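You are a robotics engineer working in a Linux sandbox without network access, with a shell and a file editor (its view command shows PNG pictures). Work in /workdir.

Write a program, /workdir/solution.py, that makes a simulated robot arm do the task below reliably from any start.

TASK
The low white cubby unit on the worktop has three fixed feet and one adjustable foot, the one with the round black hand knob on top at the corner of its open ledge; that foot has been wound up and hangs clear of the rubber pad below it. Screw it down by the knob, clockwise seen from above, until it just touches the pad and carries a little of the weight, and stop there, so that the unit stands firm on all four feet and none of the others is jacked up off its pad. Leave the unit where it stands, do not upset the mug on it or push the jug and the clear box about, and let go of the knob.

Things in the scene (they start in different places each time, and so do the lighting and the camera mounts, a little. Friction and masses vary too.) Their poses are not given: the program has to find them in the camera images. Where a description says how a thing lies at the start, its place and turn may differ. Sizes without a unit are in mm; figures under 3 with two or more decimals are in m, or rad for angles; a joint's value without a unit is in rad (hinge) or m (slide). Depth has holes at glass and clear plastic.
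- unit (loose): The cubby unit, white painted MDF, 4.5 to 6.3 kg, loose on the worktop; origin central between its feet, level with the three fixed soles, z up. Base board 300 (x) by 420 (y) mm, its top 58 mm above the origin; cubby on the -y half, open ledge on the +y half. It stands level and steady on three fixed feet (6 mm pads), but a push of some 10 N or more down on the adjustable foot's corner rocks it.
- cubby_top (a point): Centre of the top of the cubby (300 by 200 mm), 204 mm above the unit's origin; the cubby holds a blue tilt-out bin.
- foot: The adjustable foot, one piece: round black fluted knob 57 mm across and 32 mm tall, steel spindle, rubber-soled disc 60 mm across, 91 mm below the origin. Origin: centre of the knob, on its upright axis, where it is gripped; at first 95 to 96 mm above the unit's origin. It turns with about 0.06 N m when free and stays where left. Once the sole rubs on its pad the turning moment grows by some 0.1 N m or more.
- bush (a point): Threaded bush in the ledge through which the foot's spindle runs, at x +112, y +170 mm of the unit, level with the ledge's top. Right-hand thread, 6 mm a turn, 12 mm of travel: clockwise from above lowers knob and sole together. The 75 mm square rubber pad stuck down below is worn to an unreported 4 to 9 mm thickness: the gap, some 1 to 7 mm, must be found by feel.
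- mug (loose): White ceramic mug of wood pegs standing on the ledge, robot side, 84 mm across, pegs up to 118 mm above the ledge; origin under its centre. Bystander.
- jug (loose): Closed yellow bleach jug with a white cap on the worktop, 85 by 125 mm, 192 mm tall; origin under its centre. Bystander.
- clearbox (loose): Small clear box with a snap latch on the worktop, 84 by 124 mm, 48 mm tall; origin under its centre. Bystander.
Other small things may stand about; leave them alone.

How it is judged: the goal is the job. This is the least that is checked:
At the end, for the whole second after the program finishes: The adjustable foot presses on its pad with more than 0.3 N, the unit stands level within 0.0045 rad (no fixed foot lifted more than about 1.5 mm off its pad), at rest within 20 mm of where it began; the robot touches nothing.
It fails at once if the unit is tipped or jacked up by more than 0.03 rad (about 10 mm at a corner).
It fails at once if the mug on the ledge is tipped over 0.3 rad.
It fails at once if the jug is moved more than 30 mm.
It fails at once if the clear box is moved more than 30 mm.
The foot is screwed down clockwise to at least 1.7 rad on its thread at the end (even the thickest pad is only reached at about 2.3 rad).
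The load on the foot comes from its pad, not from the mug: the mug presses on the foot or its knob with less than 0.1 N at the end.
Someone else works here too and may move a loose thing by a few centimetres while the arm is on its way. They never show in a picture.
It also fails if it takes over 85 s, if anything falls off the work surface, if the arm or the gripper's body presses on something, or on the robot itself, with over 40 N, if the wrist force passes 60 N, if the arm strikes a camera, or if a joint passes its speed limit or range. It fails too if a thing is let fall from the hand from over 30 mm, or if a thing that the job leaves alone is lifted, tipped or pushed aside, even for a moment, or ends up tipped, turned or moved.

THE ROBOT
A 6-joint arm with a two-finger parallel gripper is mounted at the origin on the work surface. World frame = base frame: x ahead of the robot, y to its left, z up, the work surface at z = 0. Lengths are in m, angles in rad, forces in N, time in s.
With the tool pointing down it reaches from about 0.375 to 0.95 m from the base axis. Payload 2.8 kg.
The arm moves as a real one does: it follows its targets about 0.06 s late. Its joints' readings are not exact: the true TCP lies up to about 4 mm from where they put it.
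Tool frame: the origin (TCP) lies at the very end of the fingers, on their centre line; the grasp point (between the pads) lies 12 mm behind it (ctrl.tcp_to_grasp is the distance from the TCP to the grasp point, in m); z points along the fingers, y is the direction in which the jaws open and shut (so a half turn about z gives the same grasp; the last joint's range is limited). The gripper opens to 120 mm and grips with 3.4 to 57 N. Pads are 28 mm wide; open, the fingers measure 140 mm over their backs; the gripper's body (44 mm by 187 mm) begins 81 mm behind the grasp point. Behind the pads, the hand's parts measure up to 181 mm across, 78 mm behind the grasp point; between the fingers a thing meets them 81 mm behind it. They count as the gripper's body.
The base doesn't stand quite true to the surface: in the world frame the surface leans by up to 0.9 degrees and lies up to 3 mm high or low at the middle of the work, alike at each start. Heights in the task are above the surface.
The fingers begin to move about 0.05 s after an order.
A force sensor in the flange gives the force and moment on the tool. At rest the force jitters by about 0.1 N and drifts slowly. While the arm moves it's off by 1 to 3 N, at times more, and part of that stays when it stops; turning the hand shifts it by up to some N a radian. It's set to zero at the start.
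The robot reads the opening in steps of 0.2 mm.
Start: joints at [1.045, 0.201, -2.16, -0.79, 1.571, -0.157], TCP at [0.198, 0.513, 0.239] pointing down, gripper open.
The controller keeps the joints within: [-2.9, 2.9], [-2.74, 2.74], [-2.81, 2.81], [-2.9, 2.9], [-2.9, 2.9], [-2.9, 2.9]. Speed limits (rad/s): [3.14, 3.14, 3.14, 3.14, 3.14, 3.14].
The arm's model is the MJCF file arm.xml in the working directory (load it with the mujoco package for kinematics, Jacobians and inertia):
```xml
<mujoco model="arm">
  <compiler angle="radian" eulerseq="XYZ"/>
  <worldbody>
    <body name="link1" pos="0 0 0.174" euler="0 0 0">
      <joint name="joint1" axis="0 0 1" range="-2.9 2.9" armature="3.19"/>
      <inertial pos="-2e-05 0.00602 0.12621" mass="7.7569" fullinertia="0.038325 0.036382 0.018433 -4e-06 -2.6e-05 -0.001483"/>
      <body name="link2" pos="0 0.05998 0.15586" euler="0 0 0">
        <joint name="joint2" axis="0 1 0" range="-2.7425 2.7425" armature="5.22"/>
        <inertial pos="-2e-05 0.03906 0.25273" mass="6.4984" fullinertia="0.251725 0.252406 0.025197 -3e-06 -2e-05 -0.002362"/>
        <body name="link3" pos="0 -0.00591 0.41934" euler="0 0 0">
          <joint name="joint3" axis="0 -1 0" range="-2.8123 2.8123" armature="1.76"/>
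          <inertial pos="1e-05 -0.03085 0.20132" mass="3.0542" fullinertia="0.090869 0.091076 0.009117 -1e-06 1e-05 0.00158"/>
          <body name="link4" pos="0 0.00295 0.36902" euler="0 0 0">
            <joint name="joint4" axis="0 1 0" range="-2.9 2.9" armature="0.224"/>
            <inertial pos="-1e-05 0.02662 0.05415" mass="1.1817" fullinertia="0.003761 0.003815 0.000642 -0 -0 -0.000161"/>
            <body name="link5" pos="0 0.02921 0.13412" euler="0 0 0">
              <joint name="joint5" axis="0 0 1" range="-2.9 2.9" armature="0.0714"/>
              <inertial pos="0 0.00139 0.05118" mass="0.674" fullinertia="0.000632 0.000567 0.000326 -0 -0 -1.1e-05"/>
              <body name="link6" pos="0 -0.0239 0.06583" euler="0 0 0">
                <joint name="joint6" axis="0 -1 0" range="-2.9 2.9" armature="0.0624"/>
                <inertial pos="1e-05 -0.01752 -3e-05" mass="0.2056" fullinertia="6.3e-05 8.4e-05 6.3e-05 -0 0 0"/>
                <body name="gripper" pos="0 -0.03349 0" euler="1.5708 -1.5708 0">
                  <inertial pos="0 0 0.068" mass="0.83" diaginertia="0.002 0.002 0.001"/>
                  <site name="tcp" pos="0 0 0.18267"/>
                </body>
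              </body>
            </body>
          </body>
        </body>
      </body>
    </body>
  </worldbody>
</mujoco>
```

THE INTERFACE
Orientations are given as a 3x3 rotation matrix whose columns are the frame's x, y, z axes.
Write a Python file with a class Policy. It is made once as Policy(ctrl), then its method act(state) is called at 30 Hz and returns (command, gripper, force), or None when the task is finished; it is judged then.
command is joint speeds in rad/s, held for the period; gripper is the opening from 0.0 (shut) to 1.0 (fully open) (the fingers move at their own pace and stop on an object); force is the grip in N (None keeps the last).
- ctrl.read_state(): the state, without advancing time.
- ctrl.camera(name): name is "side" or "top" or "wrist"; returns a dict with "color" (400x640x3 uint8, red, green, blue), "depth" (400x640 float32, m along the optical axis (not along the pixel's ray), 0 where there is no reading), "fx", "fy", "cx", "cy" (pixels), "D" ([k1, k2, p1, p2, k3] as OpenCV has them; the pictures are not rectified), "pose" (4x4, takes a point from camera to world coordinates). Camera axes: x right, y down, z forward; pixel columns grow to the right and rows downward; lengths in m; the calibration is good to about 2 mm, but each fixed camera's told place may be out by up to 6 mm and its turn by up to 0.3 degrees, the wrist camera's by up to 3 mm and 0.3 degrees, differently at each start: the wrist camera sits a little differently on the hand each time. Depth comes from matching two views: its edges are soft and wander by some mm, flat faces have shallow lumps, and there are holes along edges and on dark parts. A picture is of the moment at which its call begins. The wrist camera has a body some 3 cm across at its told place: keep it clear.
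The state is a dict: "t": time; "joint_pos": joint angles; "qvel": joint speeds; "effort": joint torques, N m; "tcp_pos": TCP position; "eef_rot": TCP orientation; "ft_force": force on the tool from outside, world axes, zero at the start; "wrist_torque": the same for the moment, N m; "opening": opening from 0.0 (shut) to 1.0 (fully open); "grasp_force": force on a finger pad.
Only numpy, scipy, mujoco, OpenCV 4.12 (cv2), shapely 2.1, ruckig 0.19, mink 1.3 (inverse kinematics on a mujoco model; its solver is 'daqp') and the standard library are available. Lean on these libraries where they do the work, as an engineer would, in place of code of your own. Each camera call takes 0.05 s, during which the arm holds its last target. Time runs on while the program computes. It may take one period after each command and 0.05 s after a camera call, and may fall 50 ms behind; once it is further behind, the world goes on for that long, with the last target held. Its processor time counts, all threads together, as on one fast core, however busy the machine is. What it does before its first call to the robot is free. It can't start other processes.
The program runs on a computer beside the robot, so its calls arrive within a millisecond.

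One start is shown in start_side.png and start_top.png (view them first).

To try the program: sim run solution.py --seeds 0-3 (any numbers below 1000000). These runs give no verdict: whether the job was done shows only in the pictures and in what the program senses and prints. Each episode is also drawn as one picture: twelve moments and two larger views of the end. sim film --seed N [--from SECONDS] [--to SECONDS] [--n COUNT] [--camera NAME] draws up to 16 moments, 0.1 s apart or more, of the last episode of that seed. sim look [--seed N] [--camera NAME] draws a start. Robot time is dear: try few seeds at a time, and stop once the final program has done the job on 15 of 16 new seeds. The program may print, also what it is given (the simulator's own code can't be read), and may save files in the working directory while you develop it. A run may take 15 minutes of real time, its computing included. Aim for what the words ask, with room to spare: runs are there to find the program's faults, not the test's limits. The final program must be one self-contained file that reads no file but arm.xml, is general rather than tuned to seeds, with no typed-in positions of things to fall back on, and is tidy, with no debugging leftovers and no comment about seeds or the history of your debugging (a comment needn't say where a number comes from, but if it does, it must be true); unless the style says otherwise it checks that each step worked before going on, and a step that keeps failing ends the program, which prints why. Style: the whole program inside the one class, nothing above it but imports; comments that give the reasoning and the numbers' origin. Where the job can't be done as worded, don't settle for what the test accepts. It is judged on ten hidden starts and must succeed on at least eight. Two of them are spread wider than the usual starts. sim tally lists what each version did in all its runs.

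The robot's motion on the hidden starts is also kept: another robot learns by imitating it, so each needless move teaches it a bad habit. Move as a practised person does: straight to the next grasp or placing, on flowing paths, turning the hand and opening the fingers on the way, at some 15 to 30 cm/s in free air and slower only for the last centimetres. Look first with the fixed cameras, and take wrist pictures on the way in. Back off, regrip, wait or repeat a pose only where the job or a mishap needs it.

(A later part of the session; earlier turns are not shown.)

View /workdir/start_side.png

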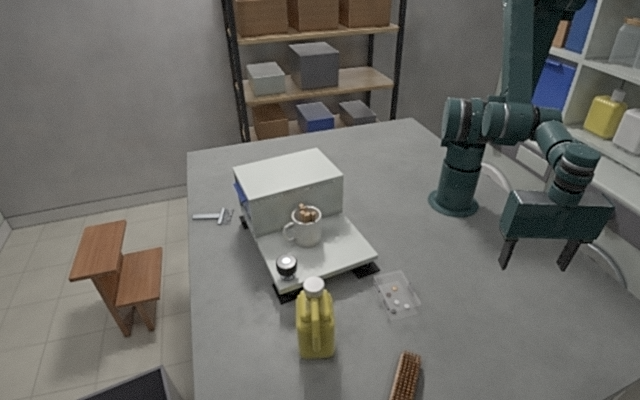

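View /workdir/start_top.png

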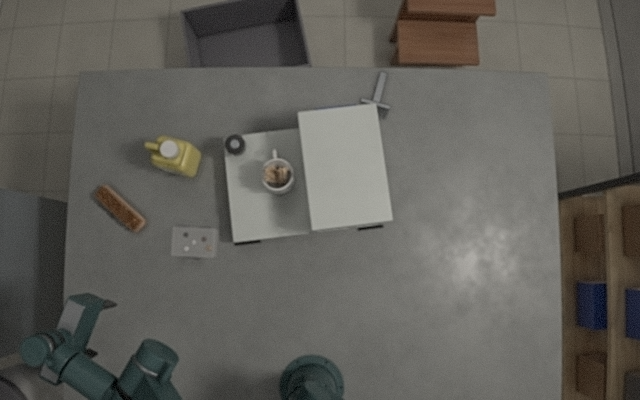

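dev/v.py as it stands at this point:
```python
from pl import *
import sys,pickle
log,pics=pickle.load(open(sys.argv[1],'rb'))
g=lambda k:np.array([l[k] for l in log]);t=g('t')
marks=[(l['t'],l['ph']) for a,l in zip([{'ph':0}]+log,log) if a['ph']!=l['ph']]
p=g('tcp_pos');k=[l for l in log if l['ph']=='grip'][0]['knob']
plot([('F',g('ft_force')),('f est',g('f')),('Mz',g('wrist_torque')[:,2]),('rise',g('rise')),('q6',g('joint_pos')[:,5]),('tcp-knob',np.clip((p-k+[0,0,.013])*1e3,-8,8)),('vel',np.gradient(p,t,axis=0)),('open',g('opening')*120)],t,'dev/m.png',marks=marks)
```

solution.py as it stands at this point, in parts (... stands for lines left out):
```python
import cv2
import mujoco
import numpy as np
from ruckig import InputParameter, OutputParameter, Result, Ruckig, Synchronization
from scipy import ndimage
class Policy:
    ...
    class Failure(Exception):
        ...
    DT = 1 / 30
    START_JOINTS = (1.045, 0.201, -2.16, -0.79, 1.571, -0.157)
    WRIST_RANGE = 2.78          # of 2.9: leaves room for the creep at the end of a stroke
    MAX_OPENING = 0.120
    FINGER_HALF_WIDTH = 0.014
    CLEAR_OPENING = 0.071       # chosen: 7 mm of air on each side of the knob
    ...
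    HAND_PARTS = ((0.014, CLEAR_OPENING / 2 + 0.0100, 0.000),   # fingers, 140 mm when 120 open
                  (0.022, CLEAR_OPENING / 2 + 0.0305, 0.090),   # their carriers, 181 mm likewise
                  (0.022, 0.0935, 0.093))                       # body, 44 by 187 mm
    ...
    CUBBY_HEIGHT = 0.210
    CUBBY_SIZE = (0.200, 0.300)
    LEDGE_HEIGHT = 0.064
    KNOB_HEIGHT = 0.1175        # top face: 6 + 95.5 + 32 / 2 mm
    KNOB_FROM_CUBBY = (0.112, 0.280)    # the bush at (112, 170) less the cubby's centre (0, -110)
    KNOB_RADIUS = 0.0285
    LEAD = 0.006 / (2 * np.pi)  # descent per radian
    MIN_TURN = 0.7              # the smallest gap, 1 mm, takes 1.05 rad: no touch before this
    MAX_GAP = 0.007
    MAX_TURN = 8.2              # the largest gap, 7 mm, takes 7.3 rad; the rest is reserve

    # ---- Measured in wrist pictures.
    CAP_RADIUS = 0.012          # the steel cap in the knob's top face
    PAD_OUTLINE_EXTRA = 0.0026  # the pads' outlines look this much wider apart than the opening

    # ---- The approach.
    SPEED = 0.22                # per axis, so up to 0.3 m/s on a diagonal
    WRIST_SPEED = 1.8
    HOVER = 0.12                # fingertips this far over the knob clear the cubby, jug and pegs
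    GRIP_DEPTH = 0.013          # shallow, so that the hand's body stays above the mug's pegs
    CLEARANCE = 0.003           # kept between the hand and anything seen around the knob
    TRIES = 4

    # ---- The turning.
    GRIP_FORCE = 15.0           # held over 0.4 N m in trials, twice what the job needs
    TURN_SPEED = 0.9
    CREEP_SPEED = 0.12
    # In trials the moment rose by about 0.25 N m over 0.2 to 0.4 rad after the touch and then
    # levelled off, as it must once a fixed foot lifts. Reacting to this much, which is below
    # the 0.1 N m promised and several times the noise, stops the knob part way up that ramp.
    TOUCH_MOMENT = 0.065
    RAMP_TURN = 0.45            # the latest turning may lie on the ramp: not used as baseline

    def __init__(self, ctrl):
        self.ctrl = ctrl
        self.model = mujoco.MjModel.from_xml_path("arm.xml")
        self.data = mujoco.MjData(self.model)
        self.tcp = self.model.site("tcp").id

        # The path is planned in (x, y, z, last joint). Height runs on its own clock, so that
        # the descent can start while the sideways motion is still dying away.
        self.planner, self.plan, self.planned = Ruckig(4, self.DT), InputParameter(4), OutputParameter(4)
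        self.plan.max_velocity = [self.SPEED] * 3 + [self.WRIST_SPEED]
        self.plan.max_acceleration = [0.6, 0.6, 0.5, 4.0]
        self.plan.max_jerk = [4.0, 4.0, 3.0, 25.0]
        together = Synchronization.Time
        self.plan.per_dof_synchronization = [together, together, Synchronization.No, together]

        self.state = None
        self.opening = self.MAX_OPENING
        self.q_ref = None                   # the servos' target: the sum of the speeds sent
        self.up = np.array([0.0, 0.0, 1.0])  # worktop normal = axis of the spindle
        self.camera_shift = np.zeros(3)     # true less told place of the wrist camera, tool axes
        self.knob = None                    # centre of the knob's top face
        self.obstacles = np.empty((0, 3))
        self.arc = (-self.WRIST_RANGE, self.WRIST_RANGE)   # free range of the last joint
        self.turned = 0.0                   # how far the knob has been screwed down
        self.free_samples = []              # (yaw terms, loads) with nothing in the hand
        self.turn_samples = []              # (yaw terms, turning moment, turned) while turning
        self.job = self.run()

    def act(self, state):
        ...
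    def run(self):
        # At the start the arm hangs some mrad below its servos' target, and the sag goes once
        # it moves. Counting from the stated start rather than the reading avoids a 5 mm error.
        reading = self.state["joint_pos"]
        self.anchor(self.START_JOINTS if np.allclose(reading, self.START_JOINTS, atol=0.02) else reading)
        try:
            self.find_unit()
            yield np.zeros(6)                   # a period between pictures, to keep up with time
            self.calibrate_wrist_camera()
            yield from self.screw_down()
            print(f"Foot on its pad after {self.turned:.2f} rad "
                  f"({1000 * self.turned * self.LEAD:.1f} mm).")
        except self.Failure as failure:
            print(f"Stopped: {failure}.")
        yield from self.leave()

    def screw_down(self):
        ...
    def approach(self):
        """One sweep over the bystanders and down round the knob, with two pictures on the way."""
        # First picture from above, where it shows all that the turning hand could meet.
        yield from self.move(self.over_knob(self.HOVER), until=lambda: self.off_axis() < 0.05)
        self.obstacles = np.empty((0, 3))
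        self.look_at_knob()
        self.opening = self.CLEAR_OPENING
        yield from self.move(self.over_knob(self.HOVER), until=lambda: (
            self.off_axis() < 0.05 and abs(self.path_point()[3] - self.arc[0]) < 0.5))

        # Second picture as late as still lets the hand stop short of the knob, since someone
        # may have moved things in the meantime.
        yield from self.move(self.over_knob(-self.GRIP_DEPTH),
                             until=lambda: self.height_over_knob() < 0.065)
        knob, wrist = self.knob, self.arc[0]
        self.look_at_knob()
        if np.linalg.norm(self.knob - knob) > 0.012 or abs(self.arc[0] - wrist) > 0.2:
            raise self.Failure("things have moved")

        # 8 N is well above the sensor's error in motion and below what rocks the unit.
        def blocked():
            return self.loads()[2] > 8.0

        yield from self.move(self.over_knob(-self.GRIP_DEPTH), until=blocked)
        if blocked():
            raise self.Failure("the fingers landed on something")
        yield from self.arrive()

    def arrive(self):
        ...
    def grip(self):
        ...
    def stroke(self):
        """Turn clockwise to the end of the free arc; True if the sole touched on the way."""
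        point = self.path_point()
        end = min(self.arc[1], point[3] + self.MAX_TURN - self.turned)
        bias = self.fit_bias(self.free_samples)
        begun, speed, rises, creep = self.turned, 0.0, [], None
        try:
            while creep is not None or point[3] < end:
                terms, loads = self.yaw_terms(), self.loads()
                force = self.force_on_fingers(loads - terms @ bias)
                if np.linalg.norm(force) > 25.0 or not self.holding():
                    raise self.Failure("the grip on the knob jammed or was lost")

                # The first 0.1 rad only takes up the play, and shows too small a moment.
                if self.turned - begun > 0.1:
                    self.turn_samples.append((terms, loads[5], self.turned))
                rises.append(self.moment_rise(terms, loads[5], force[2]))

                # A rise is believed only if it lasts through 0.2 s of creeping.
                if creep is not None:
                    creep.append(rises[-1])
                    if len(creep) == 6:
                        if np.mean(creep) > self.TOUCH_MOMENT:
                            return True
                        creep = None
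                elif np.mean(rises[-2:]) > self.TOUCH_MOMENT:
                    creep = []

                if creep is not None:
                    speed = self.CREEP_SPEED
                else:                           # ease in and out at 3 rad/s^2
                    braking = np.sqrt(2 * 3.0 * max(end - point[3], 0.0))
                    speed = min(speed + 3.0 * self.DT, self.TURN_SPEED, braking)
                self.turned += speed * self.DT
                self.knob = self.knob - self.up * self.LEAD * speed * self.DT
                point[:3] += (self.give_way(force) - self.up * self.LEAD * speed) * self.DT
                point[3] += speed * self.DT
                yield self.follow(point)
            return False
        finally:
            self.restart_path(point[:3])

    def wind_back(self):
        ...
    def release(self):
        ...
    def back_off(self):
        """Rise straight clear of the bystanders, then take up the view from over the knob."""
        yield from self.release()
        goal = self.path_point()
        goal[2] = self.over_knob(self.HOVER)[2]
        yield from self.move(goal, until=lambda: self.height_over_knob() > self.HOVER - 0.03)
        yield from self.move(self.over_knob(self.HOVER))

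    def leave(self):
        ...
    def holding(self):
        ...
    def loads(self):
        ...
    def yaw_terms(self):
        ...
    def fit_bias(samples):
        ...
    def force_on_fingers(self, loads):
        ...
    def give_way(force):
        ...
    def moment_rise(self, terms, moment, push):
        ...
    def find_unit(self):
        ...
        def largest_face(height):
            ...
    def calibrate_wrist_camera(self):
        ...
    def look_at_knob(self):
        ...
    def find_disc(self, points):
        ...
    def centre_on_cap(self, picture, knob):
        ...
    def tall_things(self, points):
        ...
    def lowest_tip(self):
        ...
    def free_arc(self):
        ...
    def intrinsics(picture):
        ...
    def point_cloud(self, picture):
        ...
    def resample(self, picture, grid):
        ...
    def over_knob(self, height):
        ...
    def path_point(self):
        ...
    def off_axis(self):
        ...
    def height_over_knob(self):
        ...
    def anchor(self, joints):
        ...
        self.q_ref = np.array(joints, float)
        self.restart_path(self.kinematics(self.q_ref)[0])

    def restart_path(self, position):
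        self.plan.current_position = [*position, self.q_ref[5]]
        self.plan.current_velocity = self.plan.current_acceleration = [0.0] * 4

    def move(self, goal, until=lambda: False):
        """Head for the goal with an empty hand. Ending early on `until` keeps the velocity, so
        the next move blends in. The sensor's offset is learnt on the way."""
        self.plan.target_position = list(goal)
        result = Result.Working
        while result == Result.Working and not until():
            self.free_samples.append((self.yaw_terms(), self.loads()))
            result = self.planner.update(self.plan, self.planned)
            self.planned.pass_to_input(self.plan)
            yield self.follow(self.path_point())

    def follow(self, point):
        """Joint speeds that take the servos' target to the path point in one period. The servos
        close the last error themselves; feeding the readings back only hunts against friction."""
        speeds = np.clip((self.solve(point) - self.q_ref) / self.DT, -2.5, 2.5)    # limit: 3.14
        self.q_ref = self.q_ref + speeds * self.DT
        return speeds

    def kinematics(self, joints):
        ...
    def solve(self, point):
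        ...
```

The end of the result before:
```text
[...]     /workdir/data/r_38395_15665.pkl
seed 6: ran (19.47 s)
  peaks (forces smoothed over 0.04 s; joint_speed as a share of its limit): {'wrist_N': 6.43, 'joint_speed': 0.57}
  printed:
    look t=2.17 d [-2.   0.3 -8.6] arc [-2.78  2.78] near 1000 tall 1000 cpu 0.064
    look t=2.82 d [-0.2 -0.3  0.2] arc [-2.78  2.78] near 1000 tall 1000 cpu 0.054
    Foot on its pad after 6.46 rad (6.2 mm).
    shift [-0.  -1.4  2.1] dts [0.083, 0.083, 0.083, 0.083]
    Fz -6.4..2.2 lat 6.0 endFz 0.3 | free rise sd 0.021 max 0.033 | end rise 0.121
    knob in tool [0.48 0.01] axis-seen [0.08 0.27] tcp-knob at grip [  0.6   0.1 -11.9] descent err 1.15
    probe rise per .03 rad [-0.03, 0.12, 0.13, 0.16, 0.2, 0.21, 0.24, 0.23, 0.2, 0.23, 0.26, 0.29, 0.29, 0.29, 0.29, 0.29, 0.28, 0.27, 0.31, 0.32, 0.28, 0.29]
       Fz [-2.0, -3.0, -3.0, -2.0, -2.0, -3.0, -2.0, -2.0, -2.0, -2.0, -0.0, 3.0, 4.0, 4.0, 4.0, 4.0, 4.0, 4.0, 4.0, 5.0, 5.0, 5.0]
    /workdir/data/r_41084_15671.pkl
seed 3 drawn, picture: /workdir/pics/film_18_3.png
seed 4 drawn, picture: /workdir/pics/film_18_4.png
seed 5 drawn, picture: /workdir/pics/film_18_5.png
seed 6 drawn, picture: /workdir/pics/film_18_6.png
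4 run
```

```bash
cd /workdir; python dev/v.py data/r_41084*
```

View /workdir/dev/m.png

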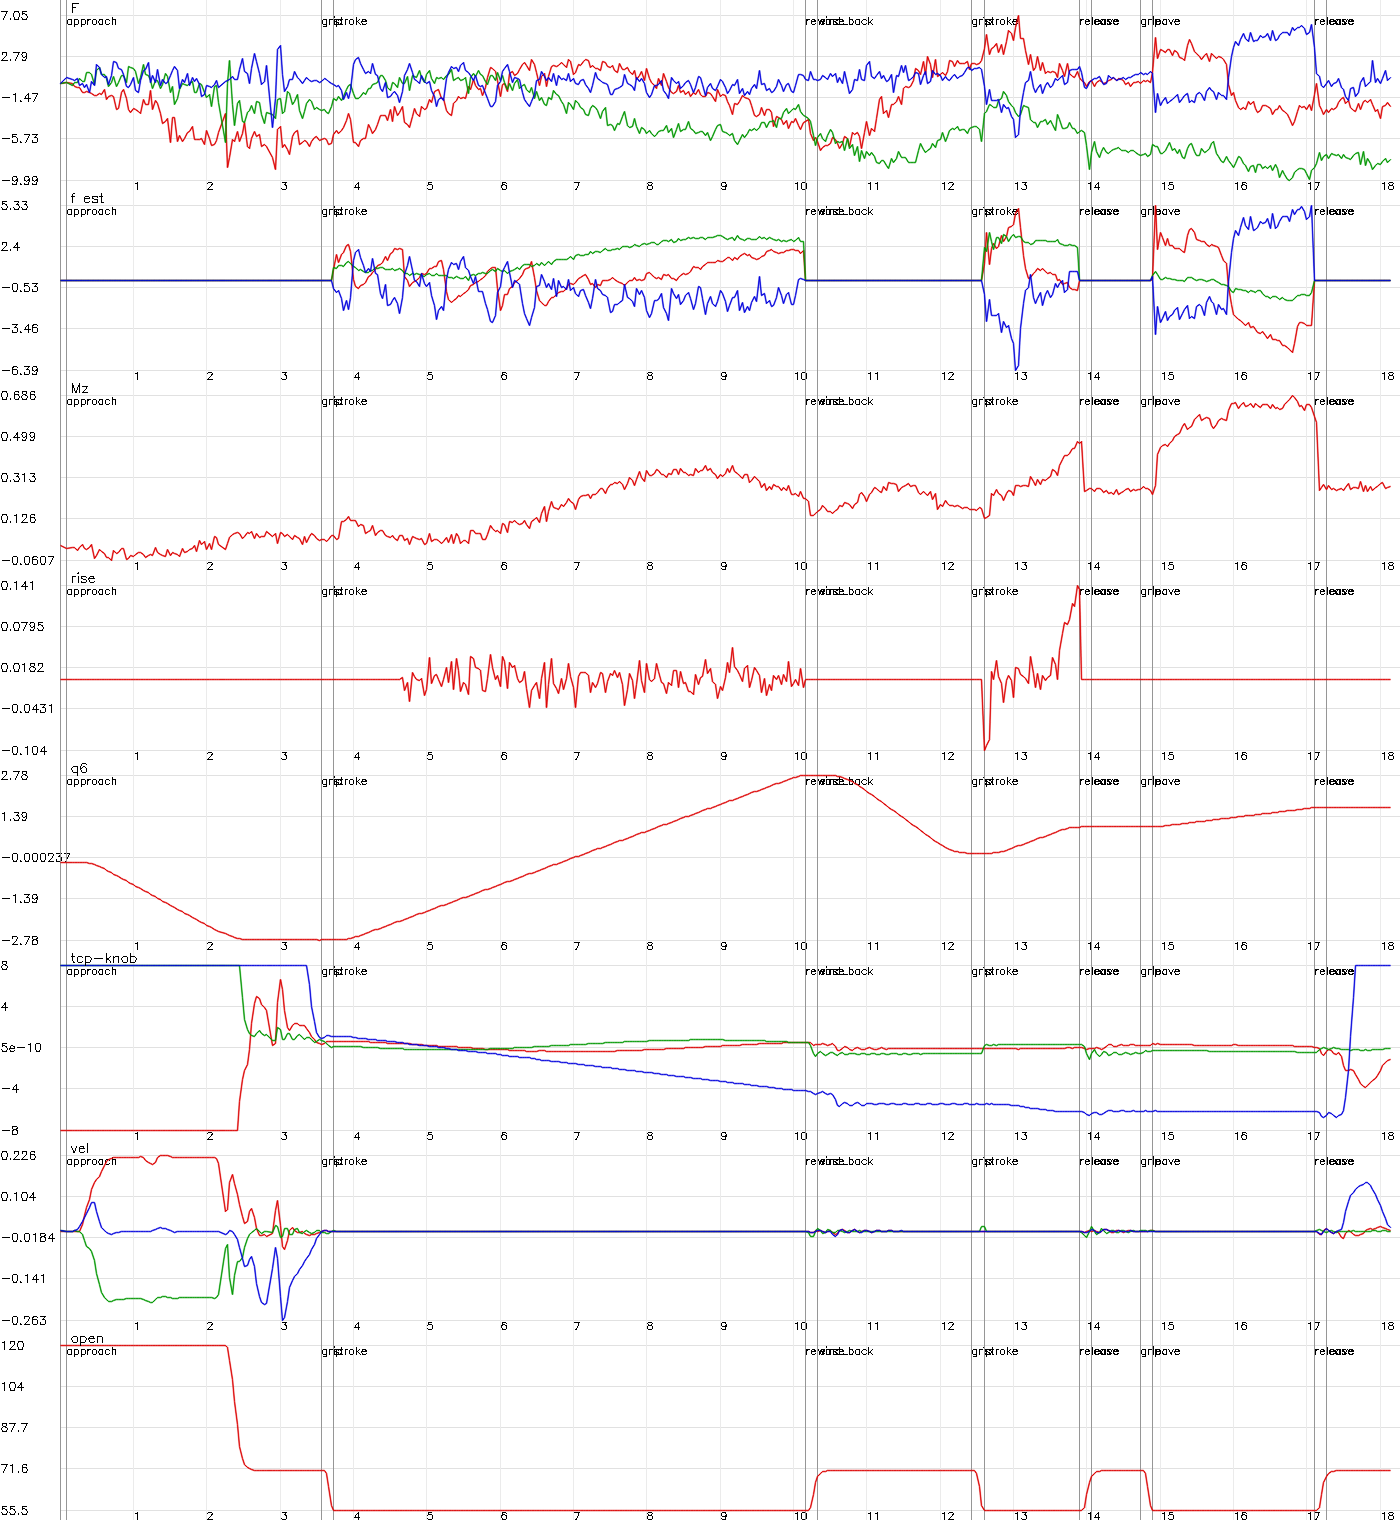

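```bash
cd /workdir; python - <<'E'
s=open('solution.py').read()
def rep(a,b):
    global s
    assert s.count(a)==1,(s.count(a),a)
    s=s.replace(a,b)
rep("""        self.plan.max_velocity = [self.SPEED] * 3 + [self.WRIST_SPEED]
        self.plan.max_acceleration = [0.6, 0.6, 0.5, 4.0]
        self.plan.max_jerk = [4.0, 4.0, 3.0, 25.0]
""","""        self.plan.max_velocity = self.SPEEDS
""")
rep("""    SPEED = 0.22                # per axis, so up to 0.3 m/s on a diagonal
    WRIST_SPEED = 1.8
""","""    SPEEDS = (0.22, 0.22, 0.18, 1.8)            # x, y, z, last joint: 0.3 m/s on a diagonal
    ACCELERATIONS = (0.6, 0.6, 0.5, 4.0)        # gentle: full speed in about 0.4 s
""")
rep("def move(self, goal, until=lambda: False):","def move(self, goal, until=lambda: False, urgency=1.0):")
rep("""        self.plan.target_position = list(goal)
""","""        self.plan.target_position = list(goal)
        self.plan.max_acceleration = urgency * np.array(self.ACCELERATIONS)
        self.plan.max_jerk = urgency / 0.15 * np.array(self.plan.max_acceleration)
""")
rep("""        yield from self.move(goal, until=lambda: self.height_over_knob() > self.HOVER - 0.03)
""","""        yield from self.move(goal, until=lambda: self.plan.current_velocity[2] > 0, urgency=4.0)
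        yield from self.move(goal, until=lambda: self.height_over_knob() > self.HOVER - 0.03)
""")
rep("Rise straight clear of the bystanders, then take up the view from over the knob.","Brake hard, rise straight clear of the bystanders and go back over the knob.")
rep("self.height_over_knob() < 0.065","self.height_over_knob() < 0.07")
rep("TURN_SPEED = 0.9","TURN_SPEED = 0.8")
rep("CREEP_SPEED = 0.12","CREEP_SPEED = 0.1")
rep("""                        if np.mean(creep) > self.TOUCH_MOMENT:
                            return True
""","""                        if np.mean(creep) > self.TOUCH_MOMENT:
                            print(f"Foot on its pad after {self.turned:.2f} rad: the turning "
                                  f"moment is up by {np.mean(creep):.2f} N m.")
                            return True
""")
rep("""            print(f"Foot on its pad after {self.turned:.2f} rad "
                  f"({1000 * self.turned * self.LEAD:.1f} mm).")
""","")
open('solution.py','w').write(s)
E
cat > dev/inj1.py <<'E'

    n=0
    def find_unit(s):
        super().find_unit(); s.knob=s.knob+[.03,-.035,0]
    def find_disc(s,p):
        return super().find_disc(p)
    def tall_things(s,p):
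        o=super().tall_things(p)
        return np.vstack([o,s.knob+[-.035,-.03,0]+np.random.default_rng(0).normal(0,.001,(30,3))])
E
cat > dev/inj2.py <<'E'

    n=0
    def centre_on_cap(s,*a):
        k=super().centre_on_cap(*a);s.n+=1
        return k+[.02,.025,0] if s.n==1 else k
E
python dev/mk.py dev/inj1.py; sim run dev/logged.py --seeds 7-7;python dev/v.py $(ls -t data/r_*|head -1); cp dev/m.png dev/m1.png; python dev/mk.py dev/inj2.py; sim run dev/logged.py --seeds 8-8; python dev/v.py $(ls -t data/r_*|head -1)
python - <<'E'
import pickle,glob,os,numpy as np
log,_=pickle.load(open(max(glob.glob('data/r_*'),key=os.path.getmtime),'rb'))
print('lowest over knob before back_off ends',min(l['tcp_pos'][2]-l['knob'][2] for l in log if l['ph']=='back_off'))
E
```

View /workdir/dev/m1.png

```text
seed 7: ran (18.37 s)
  peaks (forces smoothed over 0.04 s; joint_speed as a share of its limit): {'wrist_N': 6.09, 'joint_speed': 0.57}
  printed:
    look t=3.27 d [-35.   42.8  -0.9] arc [-2.18  0.1 ] near 45 tall 1000 cpu 0.041
    look t=3.88 d [-0.5 -0.3  0. ] arc [-2.18  0.1 ] near 44 tall 1000 cpu 0.053
    Foot on its pad after 4.62 rad: the turning moment is up by 0.12 N m.
    shift [-0.1  0.2  0.8] dts [0.083, 0.083, 0.083, 0.083]
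    Fz -4.1..4.1 lat 6.4 endFz 3.1 | free rise sd 0.020 max 0.016 | end rise 0.131
    knob in tool [ 0.18 -0.05] axis-seen [-0.17  0.07] tcp-knob at grip [  0.1  -0.5 -12.6] descent err 0.04
    /workdir/data/r_37123_15744.pkl
seed 7 drawn, picture: /workdir/pics/film_19_7.png
1 run
seed 8: ran (16.98 s)
  peaks (forces smoothed over 0.04 s; joint_speed as a share of its limit): {'wrist_N': 6.56, 'joint_speed': 0.8}
  printed:
    Trying again: there is no room to turn the hand about the knob.
    look t=6.98 d [-21.  -24.7  -0.1] arc [-2.78  2.78] near 91 tall 1000 cpu 0.048
    look t=7.60 d [-0.2  0.   0.2] arc [-2.78  2.78] near 91 tall 1000 cpu 0.058
    Foot on its pad after 4.65 rad: the turning moment is up by 0.14 N m.
    shift [0.6 0.3 0.5] dts [0.083, 0.083, 0.083, 0.083, 0.083]
    Fz -5.8..0.8 lat 4.7 endFz -0.2 | free rise sd 0.010 max 0.018 | end rise 0.147
    knob in tool [0.15 0.03] axis-seen [0.26 0.13] tcp-knob at grip [  0.4   0.1 -12.8] descent err -0.11
    /workdir/data/r_40354_15763.pkl
seed 8 drawn, picture: /workdir/pics/film_20_8.png
1 run
lowest over knob before back_off ends 0.11922913759227388
```

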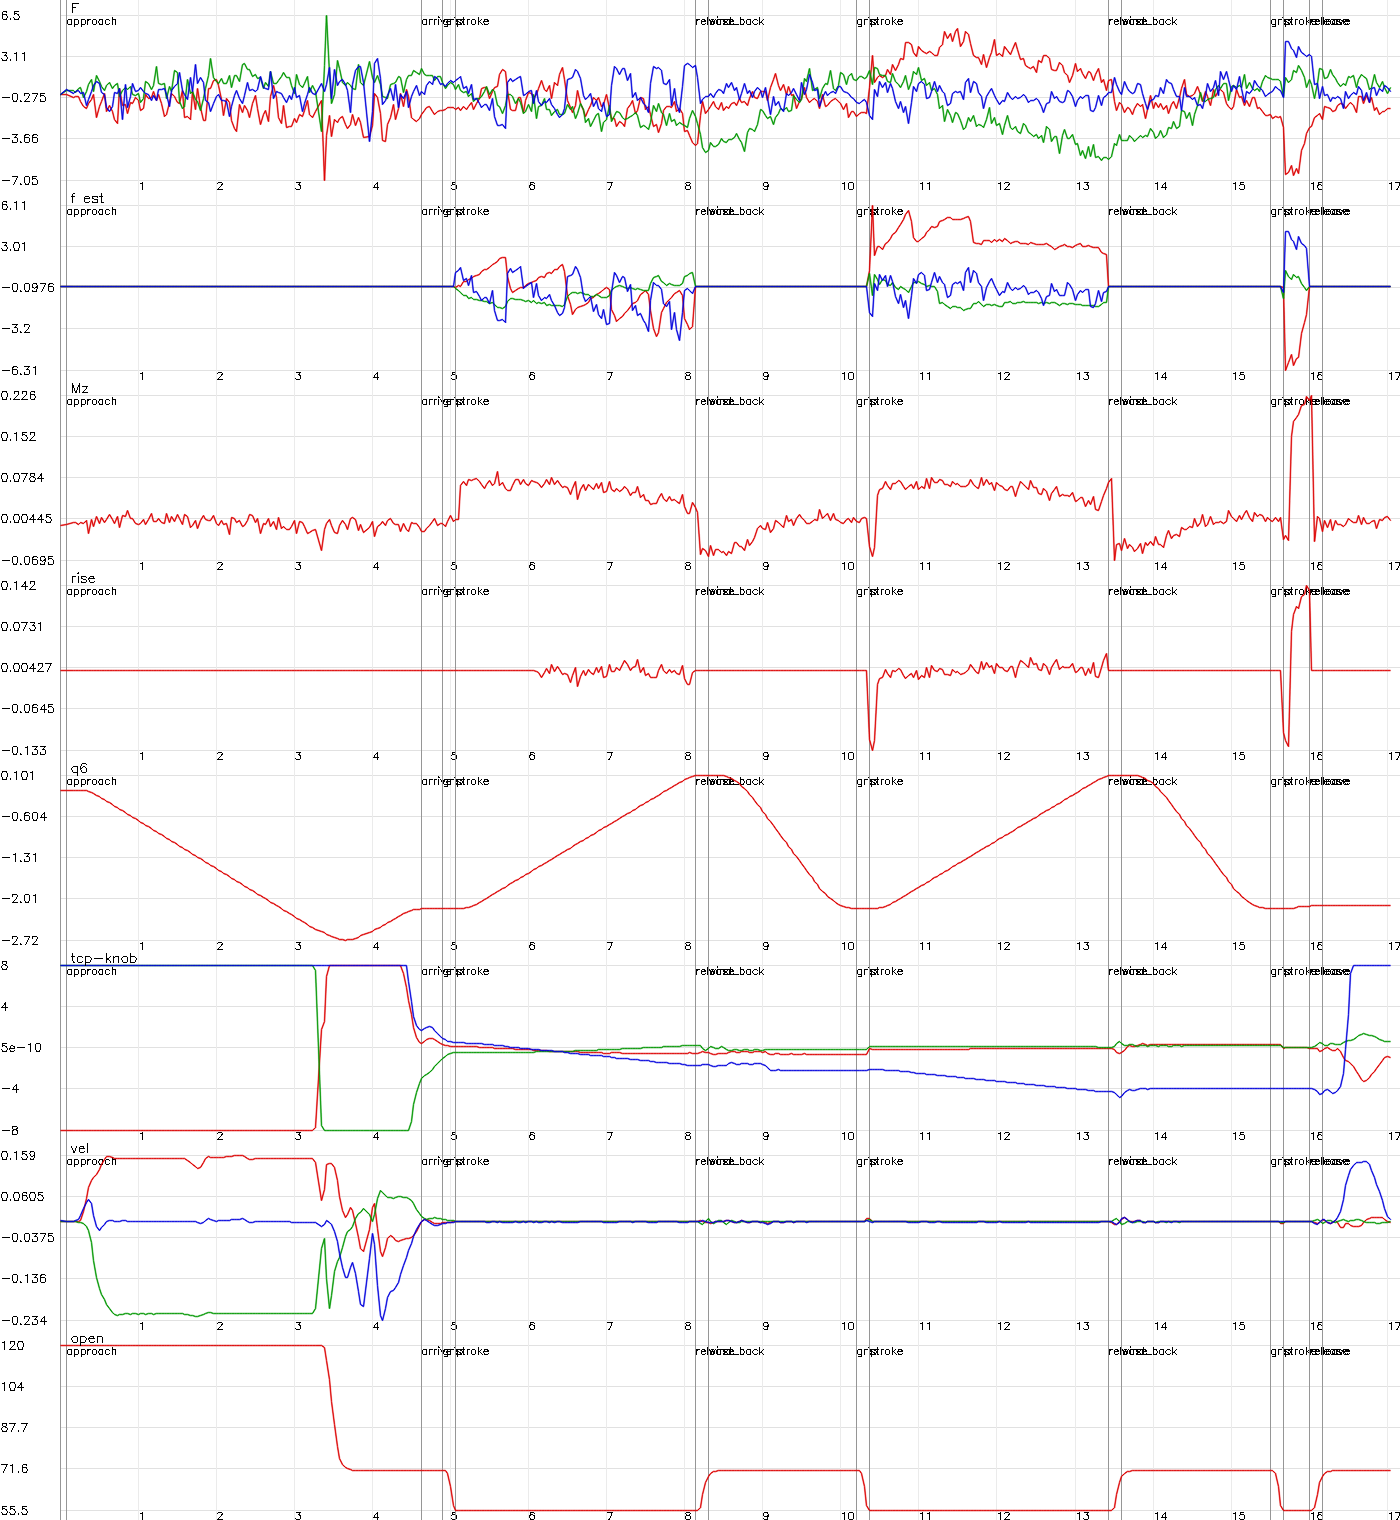

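```bash
cd /workdir; python - <<'E'
s=open('solution.py').read()
def rep(a,b):
    global s
    assert s.count(a)==1,(s.count(a),a)
    s=s.replace(a,b)
def between(a,b,new):
    global s
    i=s.index(a);j=s.index(b,i);s=s[:i]+new+s[j:]
between("        # The path is planned","        self.state = None","""        # The path is planned in (x, y, z, last joint).
        self.planner = Ruckig(4, self.DT)
        self.plan, self.planned = InputParameter(4), OutputParameter(4)
        self.plan.max_velocity = self.SPEEDS

""")
between("        # First picture from above","        # Second picture","""        # First picture from above, where it shows all that the turning hand could meet.
        yield from self.move(self.over_knob(self.HOVER), straight=True,
                             until=lambda: self.off_axis() < 0.05)
        self.obstacles = np.empty((0, 3))
        self.look_at_knob()
        self.opening = self.CLEAR_OPENING
        # The fingertips take over 0.5 s to sink to the pegs' height, so the descent may start
        # that long before the sideways motion and the wrist's turn are over.
        yield from self.move(self.over_knob(self.HOVER),
                             until=lambda: self.planned.trajectory.duration - self.planned.time < 0.5)

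""")
rep("> 0.012 or abs","> 0.006 or abs")
rep("""        yield from self.move(goal, until=lambda: self.plan.current_velocity[2] > 0, urgency=4.0)
        yield from self.move(goal, until=lambda: self.height_over_knob() > self.HOVER - 0.03)
        yield from self.move(self.over_knob(self.HOVER))
""","""        yield from self.move(goal, urgency=3.0)
        yield from self.move(self.over_knob(self.HOVER), straight=True)
""")
between("    def move(","    def follow",'''    def move(self, goal, until=lambda: False, straight=False, urgency=1.0):
        """Head for the goal with an empty hand, in a straight line or each axis at its own pace.
        Ending early on `until` keeps the velocity, so the next move blends in. The force
        sensor's offset is learnt on the way."""
        self.plan.target_position = list(goal)
        self.plan.synchronization = Synchronization.Phase if straight else Synchronization.No
        self.plan.max_acceleration = urgency * np.array(self.ACCELERATIONS)
        self.plan.max_jerk = urgency / 0.15 * np.array(self.plan.max_acceleration)  # 0.15 s ramps
        while True:
            self.free_samples.append((self.yaw_terms(), self.loads()))
            result = self.planner.update(self.plan, self.planned)
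            self.planned.pass_to_input(self.plan)
            yield self.follow(self.path_point())
            if result != Result.Working or until():
                return

''')
open('solution.py','w').write(s)
E
cat > dev/inj2.py <<'E'

    n=0
    def look_at_knob(s):
        super().look_at_knob();s.n+=1
        if s.n==1: s.knob=s.knob+[.02,.025,0]; s.obstacles=s.obstacles[:0]
E
cat > dev/g.py <<'E'
import pickle,glob,os,numpy as np,sys
for f in sorted(glob.glob('data/r_*'),key=os.path.getmtime)[-int(sys.argv[1]):]:
    log,_=pickle.load(open(f,'rb'));i=[k for k,l in enumerate(log) if l['ph']=='grip'][0];k=log[i]['knob']
    d=np.array([l['tcp_pos']-k for l in log[:i]]);r=np.hypot(d[:,0],d[:,1])
    b=[l['tcp_pos'][2]-k[2] for l in log if l['ph']=='back_off']
    print(f,'off axis below pegs %.1f, below knob top+5 %.1f'%(1e3*r[d[:,2]<.065].max(),1e3*r[d[:,2]<.005].max()),'grip at %.2f'%log[i]['t'],'arrive ticks',sum(l['ph']=='arrive' for l in log),'lowest in back_off',min(b,default=None))
E
python dev/mk.py dev/inj1.py; sim run dev/logged.py --seeds 9-9; python dev/mk.py dev/inj2.py; sim run dev/logged.py --seeds 10-10;  python dev/mk.py; sim run dev/logged.py --seeds 11-16; python dev/g.py 8
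```

```text
seed 9: ran (18.33 s)
  peaks (forces smoothed over 0.04 s; joint_speed as a share of its limit): {'wrist_N': 5.54, 'joint_speed': 0.57}
  printed:
    look t=2.57 d [-33.5  32.2   1. ] arc [-1.89  0.3 ] near 45 tall 1000 cpu 0.047
    look t=3.98 d [-0.8  0.8  0.1] arc [-1.89  0.3 ] near 44 tall 1000 cpu 0.052
    Foot on its pad after 4.62 rad: the turning moment is up by 0.13 N m.
    shift [-0.2 -1.8  0.3] dts [0.083, 0.083, 0.083, 0.083]
    Fz -4.8..4.1 lat 6.5 endFz 0.6 | free rise sd 0.016 max 0.021 | end rise 0.143
    knob in tool [-0.26 -0.02] axis-seen [ 0.37 -0.53] tcp-knob at grip [  0.4  -0.3 -12. ] descent err 0.81
    /workdir/data/r_38353_15815.pkl
seed 9 drawn, picture: /workdir/pics/film_21_9.png
1 run
seed 10: ran (12.4 s)
  peaks (forces smoothed over 0.04 s; joint_speed as a share of its limit): {'wrist_N': 4.51, 'joint_speed': 0.26}
  printed:
    Trying again: things have moved.
    Foot on its pad after 1.87 rad: the turning moment is up by 0.10 N m.
    shift [ 1.5  1.4 -1.6] dts [0.083, 0.083, 0.083, 0.083, 0.083, 0.083]
    Fz -3.0..1.9 lat 5.3 endFz 0.5 | free rise sd 0.014 max 0.004 | end rise 0.111
    knob in tool [ 0.12 -0.02] axis-seen [ 0.37 -0.1 ] tcp-knob at grip [  0.5  -0.2 -12.1] descent err -0.06
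    /workdir/data/r_41008_15827.pkl
seed 10 drawn, picture: /workdir/pics/film_22_10.png
1 run
seed 11: ran (12.07 s)
  peaks (forces smoothed over 0.04 s; joint_speed as a share of its limit): {'wrist_N': 7.49, 'joint_speed': 0.3}
  printed:
    look t=2.97 d [3.5 3.3 4.1] arc [-2.78  2.78] near 61 tall 1000 cpu 0.055
    look t=3.78 d [-2.   1.3 -0. ] arc [-2.78  2.78] near 59 tall 1000 cpu 0.038
    Foot on its pad after 3.66 rad: the turning moment is up by 0.13 N m.
    shift [ 2.1 -1.6 -0.8] dts [0.083, 0.083, 0.083, 0.083]
    Fz -4.7..4.4 lat 8.2 endFz 2.5 | free rise sd 0.008 max 0.015 | end rise 0.129
    knob in tool [-0.49  0.06] axis-seen [ 0.66 -0.42] tcp-knob at grip [  0.2  -0.1 -12.5] descent err -0.06
    /workdir/data/r_38017_15840.pkl
seed 12: ran (10.33 s)
  peaks (forces smoothed over 0.04 s; joint_speed as a share of its limit): {'wrist_N': 5.99, 'joint_speed': 0.4}
  printed:
    look t=2.33 d [-1.5 -2.   0.8] arc [-2.78  2.78] near 1000 tall 1000 cpu 0.054
    look t=3.05 d [0.  0.3 0.2] arc [-2.78  2.78] near 1000 tall 1000 cpu 0.046
    Foot on its pad after 2.97 rad: the turning moment is up by 0.10 N m.
    shift [-1.2 -0.2  2.1] dts [0.083, 0.083, 0.083, 0.083]
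    Fz -4.2..3.5 lat 5.0 endFz -0.7 | free rise sd 0.018 max 0.030 | end rise 0.097
    knob in tool [ 1.02 -0.05] axis-seen [-0.32  0.45] tcp-knob at grip [  0.7   0.2 -12. ] descent err -0.13
    /workdir/data/r_39156_15839.pkl
seed 13: ran (9.87 s)
  peaks (forces smoothed over 0.04 s; joint_speed as a share of its limit): {'wrist_N': 4.42, 'joint_speed': 0.39}
  printed:
    look t=2.33 d [-13.    0.   -9.2] arc [-2.78  2.78] near 64 tall 1000 cpu 0.032
    look t=3.18 d [-0.2  0.   0.5] arc [-2.78  2.78] near 63 tall 1000 cpu 0.035
    Foot on its pad after 2.22 rad: the turning moment is up by 0.13 N m.
    shift [-0.2 -2.2  1.1] dts [0.083, 0.083, 0.083, 0.083]
    Fz -2.8..1.0 lat 4.2 endFz 0.2 | free rise sd 0.011 max 0.024 | end rise 0.145
    knob in tool [0.26 0.02] axis-seen [ 0.28 -0.37] tcp-knob at grip [  0.6  -0.5 -12.4] descent err -0.11
    /workdir/data/r_40823_15839.pkl
seed 14: ran (11.03 s)
  peaks (forces smoothed over 0.04 s; joint_speed as a share of its limit): {'wrist_N': 4.82, 'joint_speed': 0.5}
  printed:
    look t=1.93 d [ 0.5 -5.8 -1.9] arc [-2.78  2.78] near 1000 tall 1000 cpu 0.040
    look t=2.55 d [0.  0.  0.2] arc [-2.78  2.78] near 1000 tall 1000 cpu 0.036
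    Foot on its pad after 3.77 rad: the turning moment is up by 0.09 N m.
    shift [ 1.1 -1.2  0.3] dts [0.083, 0.083, 0.083, 0.083]
    Fz -3.6..2.3 lat 3.4 endFz -1.0 | free rise sd 0.010 max 0.013 | end rise 0.097
    knob in tool [0.34 0.01] axis-seen [-0.14  0.27] tcp-knob at grip [  0.2   0.2 -12.4] descent err -0.14
    /workdir/data/r_40427_15839.pkl
seed 15: ran (9.83 s)
  peaks (forces smoothed over 0.04 s; joint_speed as a share of its limit): {'wrist_N': 6.2, 'joint_speed': 0.31}
  printed:
    look t=2.93 d [ 2.5 -3.3  6.6] arc [-2.78  2.78] near 1000 tall 1000 cpu 0.046
    look t=3.58 d [-3.5  2.8 -0.2] arc [-2.78  2.78] near 1000 tall 1000 cpu 0.043
    Foot on its pad after 1.90 rad: the turning moment is up by 0.18 N m.
    shift [-0.5  2.3  1.8] dts [0.083, 0.083, 0.083, 0.083]
    Fz -3.9..3.9 lat 7.8 endFz 3.2 | free rise sd 0.010 max 0.012 | end rise 0.188
    knob in tool [-0.2  0. ] axis-seen [0.49 0.11] tcp-knob at grip [  0.4   0.2 -12.4] descent err -0.10
    /workdir/data/r_38059_15848.pkl
seed 16: ran (10.37 s)
  peaks (forces smoothed over 0.04 s; joint_speed as a share of its limit): {'wrist_N': 4.76, 'joint_speed': 0.43}
  printed:
    look t=2.17 d [3.5 5.3 0.6] arc [-2.78  2.78] near 1000 tall 1000 cpu 0.045
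    look t=2.88 d [ 0.  -0.3  0.1] arc [-2.78  2.78] near 1000 tall 1000 cpu 0.053
    Foot on its pad after 3.02 rad: the turning moment is up by 0.14 N m.
    shift [ 1.4 -0.1  1.3] dts [0.083, 0.083, 0.083, 0.083]
    Fz -3.9..2.4 lat 3.8 endFz 0.7 | free rise sd 0.014 max 0.037 | end rise 0.148
    knob in tool [0.67 0.05] axis-seen [-0.21  0.27] tcp-knob at grip [  0.4  -0.  -12.2] descent err -0.10
    /workdir/data/r_38264_15847.pkl
seed 11 drawn, picture: /workdir/pics/film_28_11.png
seed 12 drawn, picture: /workdir/pics/film_28_12.png
seed 13 drawn, picture: /workdir/pics/film_28_13.png
seed 14 drawn, picture: /workdir/pics/film_28_14.png
seed 15 drawn, picture: /workdir/pics/film_28_15.png
seed 16 drawn, picture: /workdir/pics/film_28_16.png
6 run
data/r_38353_15815.pkl off axis below pegs 6.2, below knob top+5 3.2 grip at 4.93 arrive ticks 7 lowest in back_off None
data/r_41008_15827.pkl off axis below pegs 32.9, below knob top+5 0.8 grip at 7.23 arrive ticks 0 lowest in back_off 0.05177068455839769
data/r_39156_15839.pkl off axis below pegs 4.1, below knob top+5 1.0 grip at 3.80 arrive ticks 0 lowest in back_off None
data/r_40823_15839.pkl off axis below pegs 4.5, below knob top+5 1.7 grip at 4.27 arrive ticks 10 lowest in back_off None
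data/r_40427_15839.pkl off axis below pegs 4.3, below knob top+5 1.5 grip at 3.50 arrive ticks 6 lowest in back_off None
data/r_38017_15840.pkl off axis below pegs 6.7, below knob top+5 3.1 grip at 4.67 arrive ticks 3 lowest in back_off None
data/r_38264_15847.pkl off axis below pegs 5.4, below knob top+5 3.1 grip at 3.77 arrive ticks 4 lowest in back_off None
data/r_38059_15848.pkl off axis below pegs 8.0, below knob top+5 2.1 grip at 4.63 arrive ticks 9 lowest in back_off None
```

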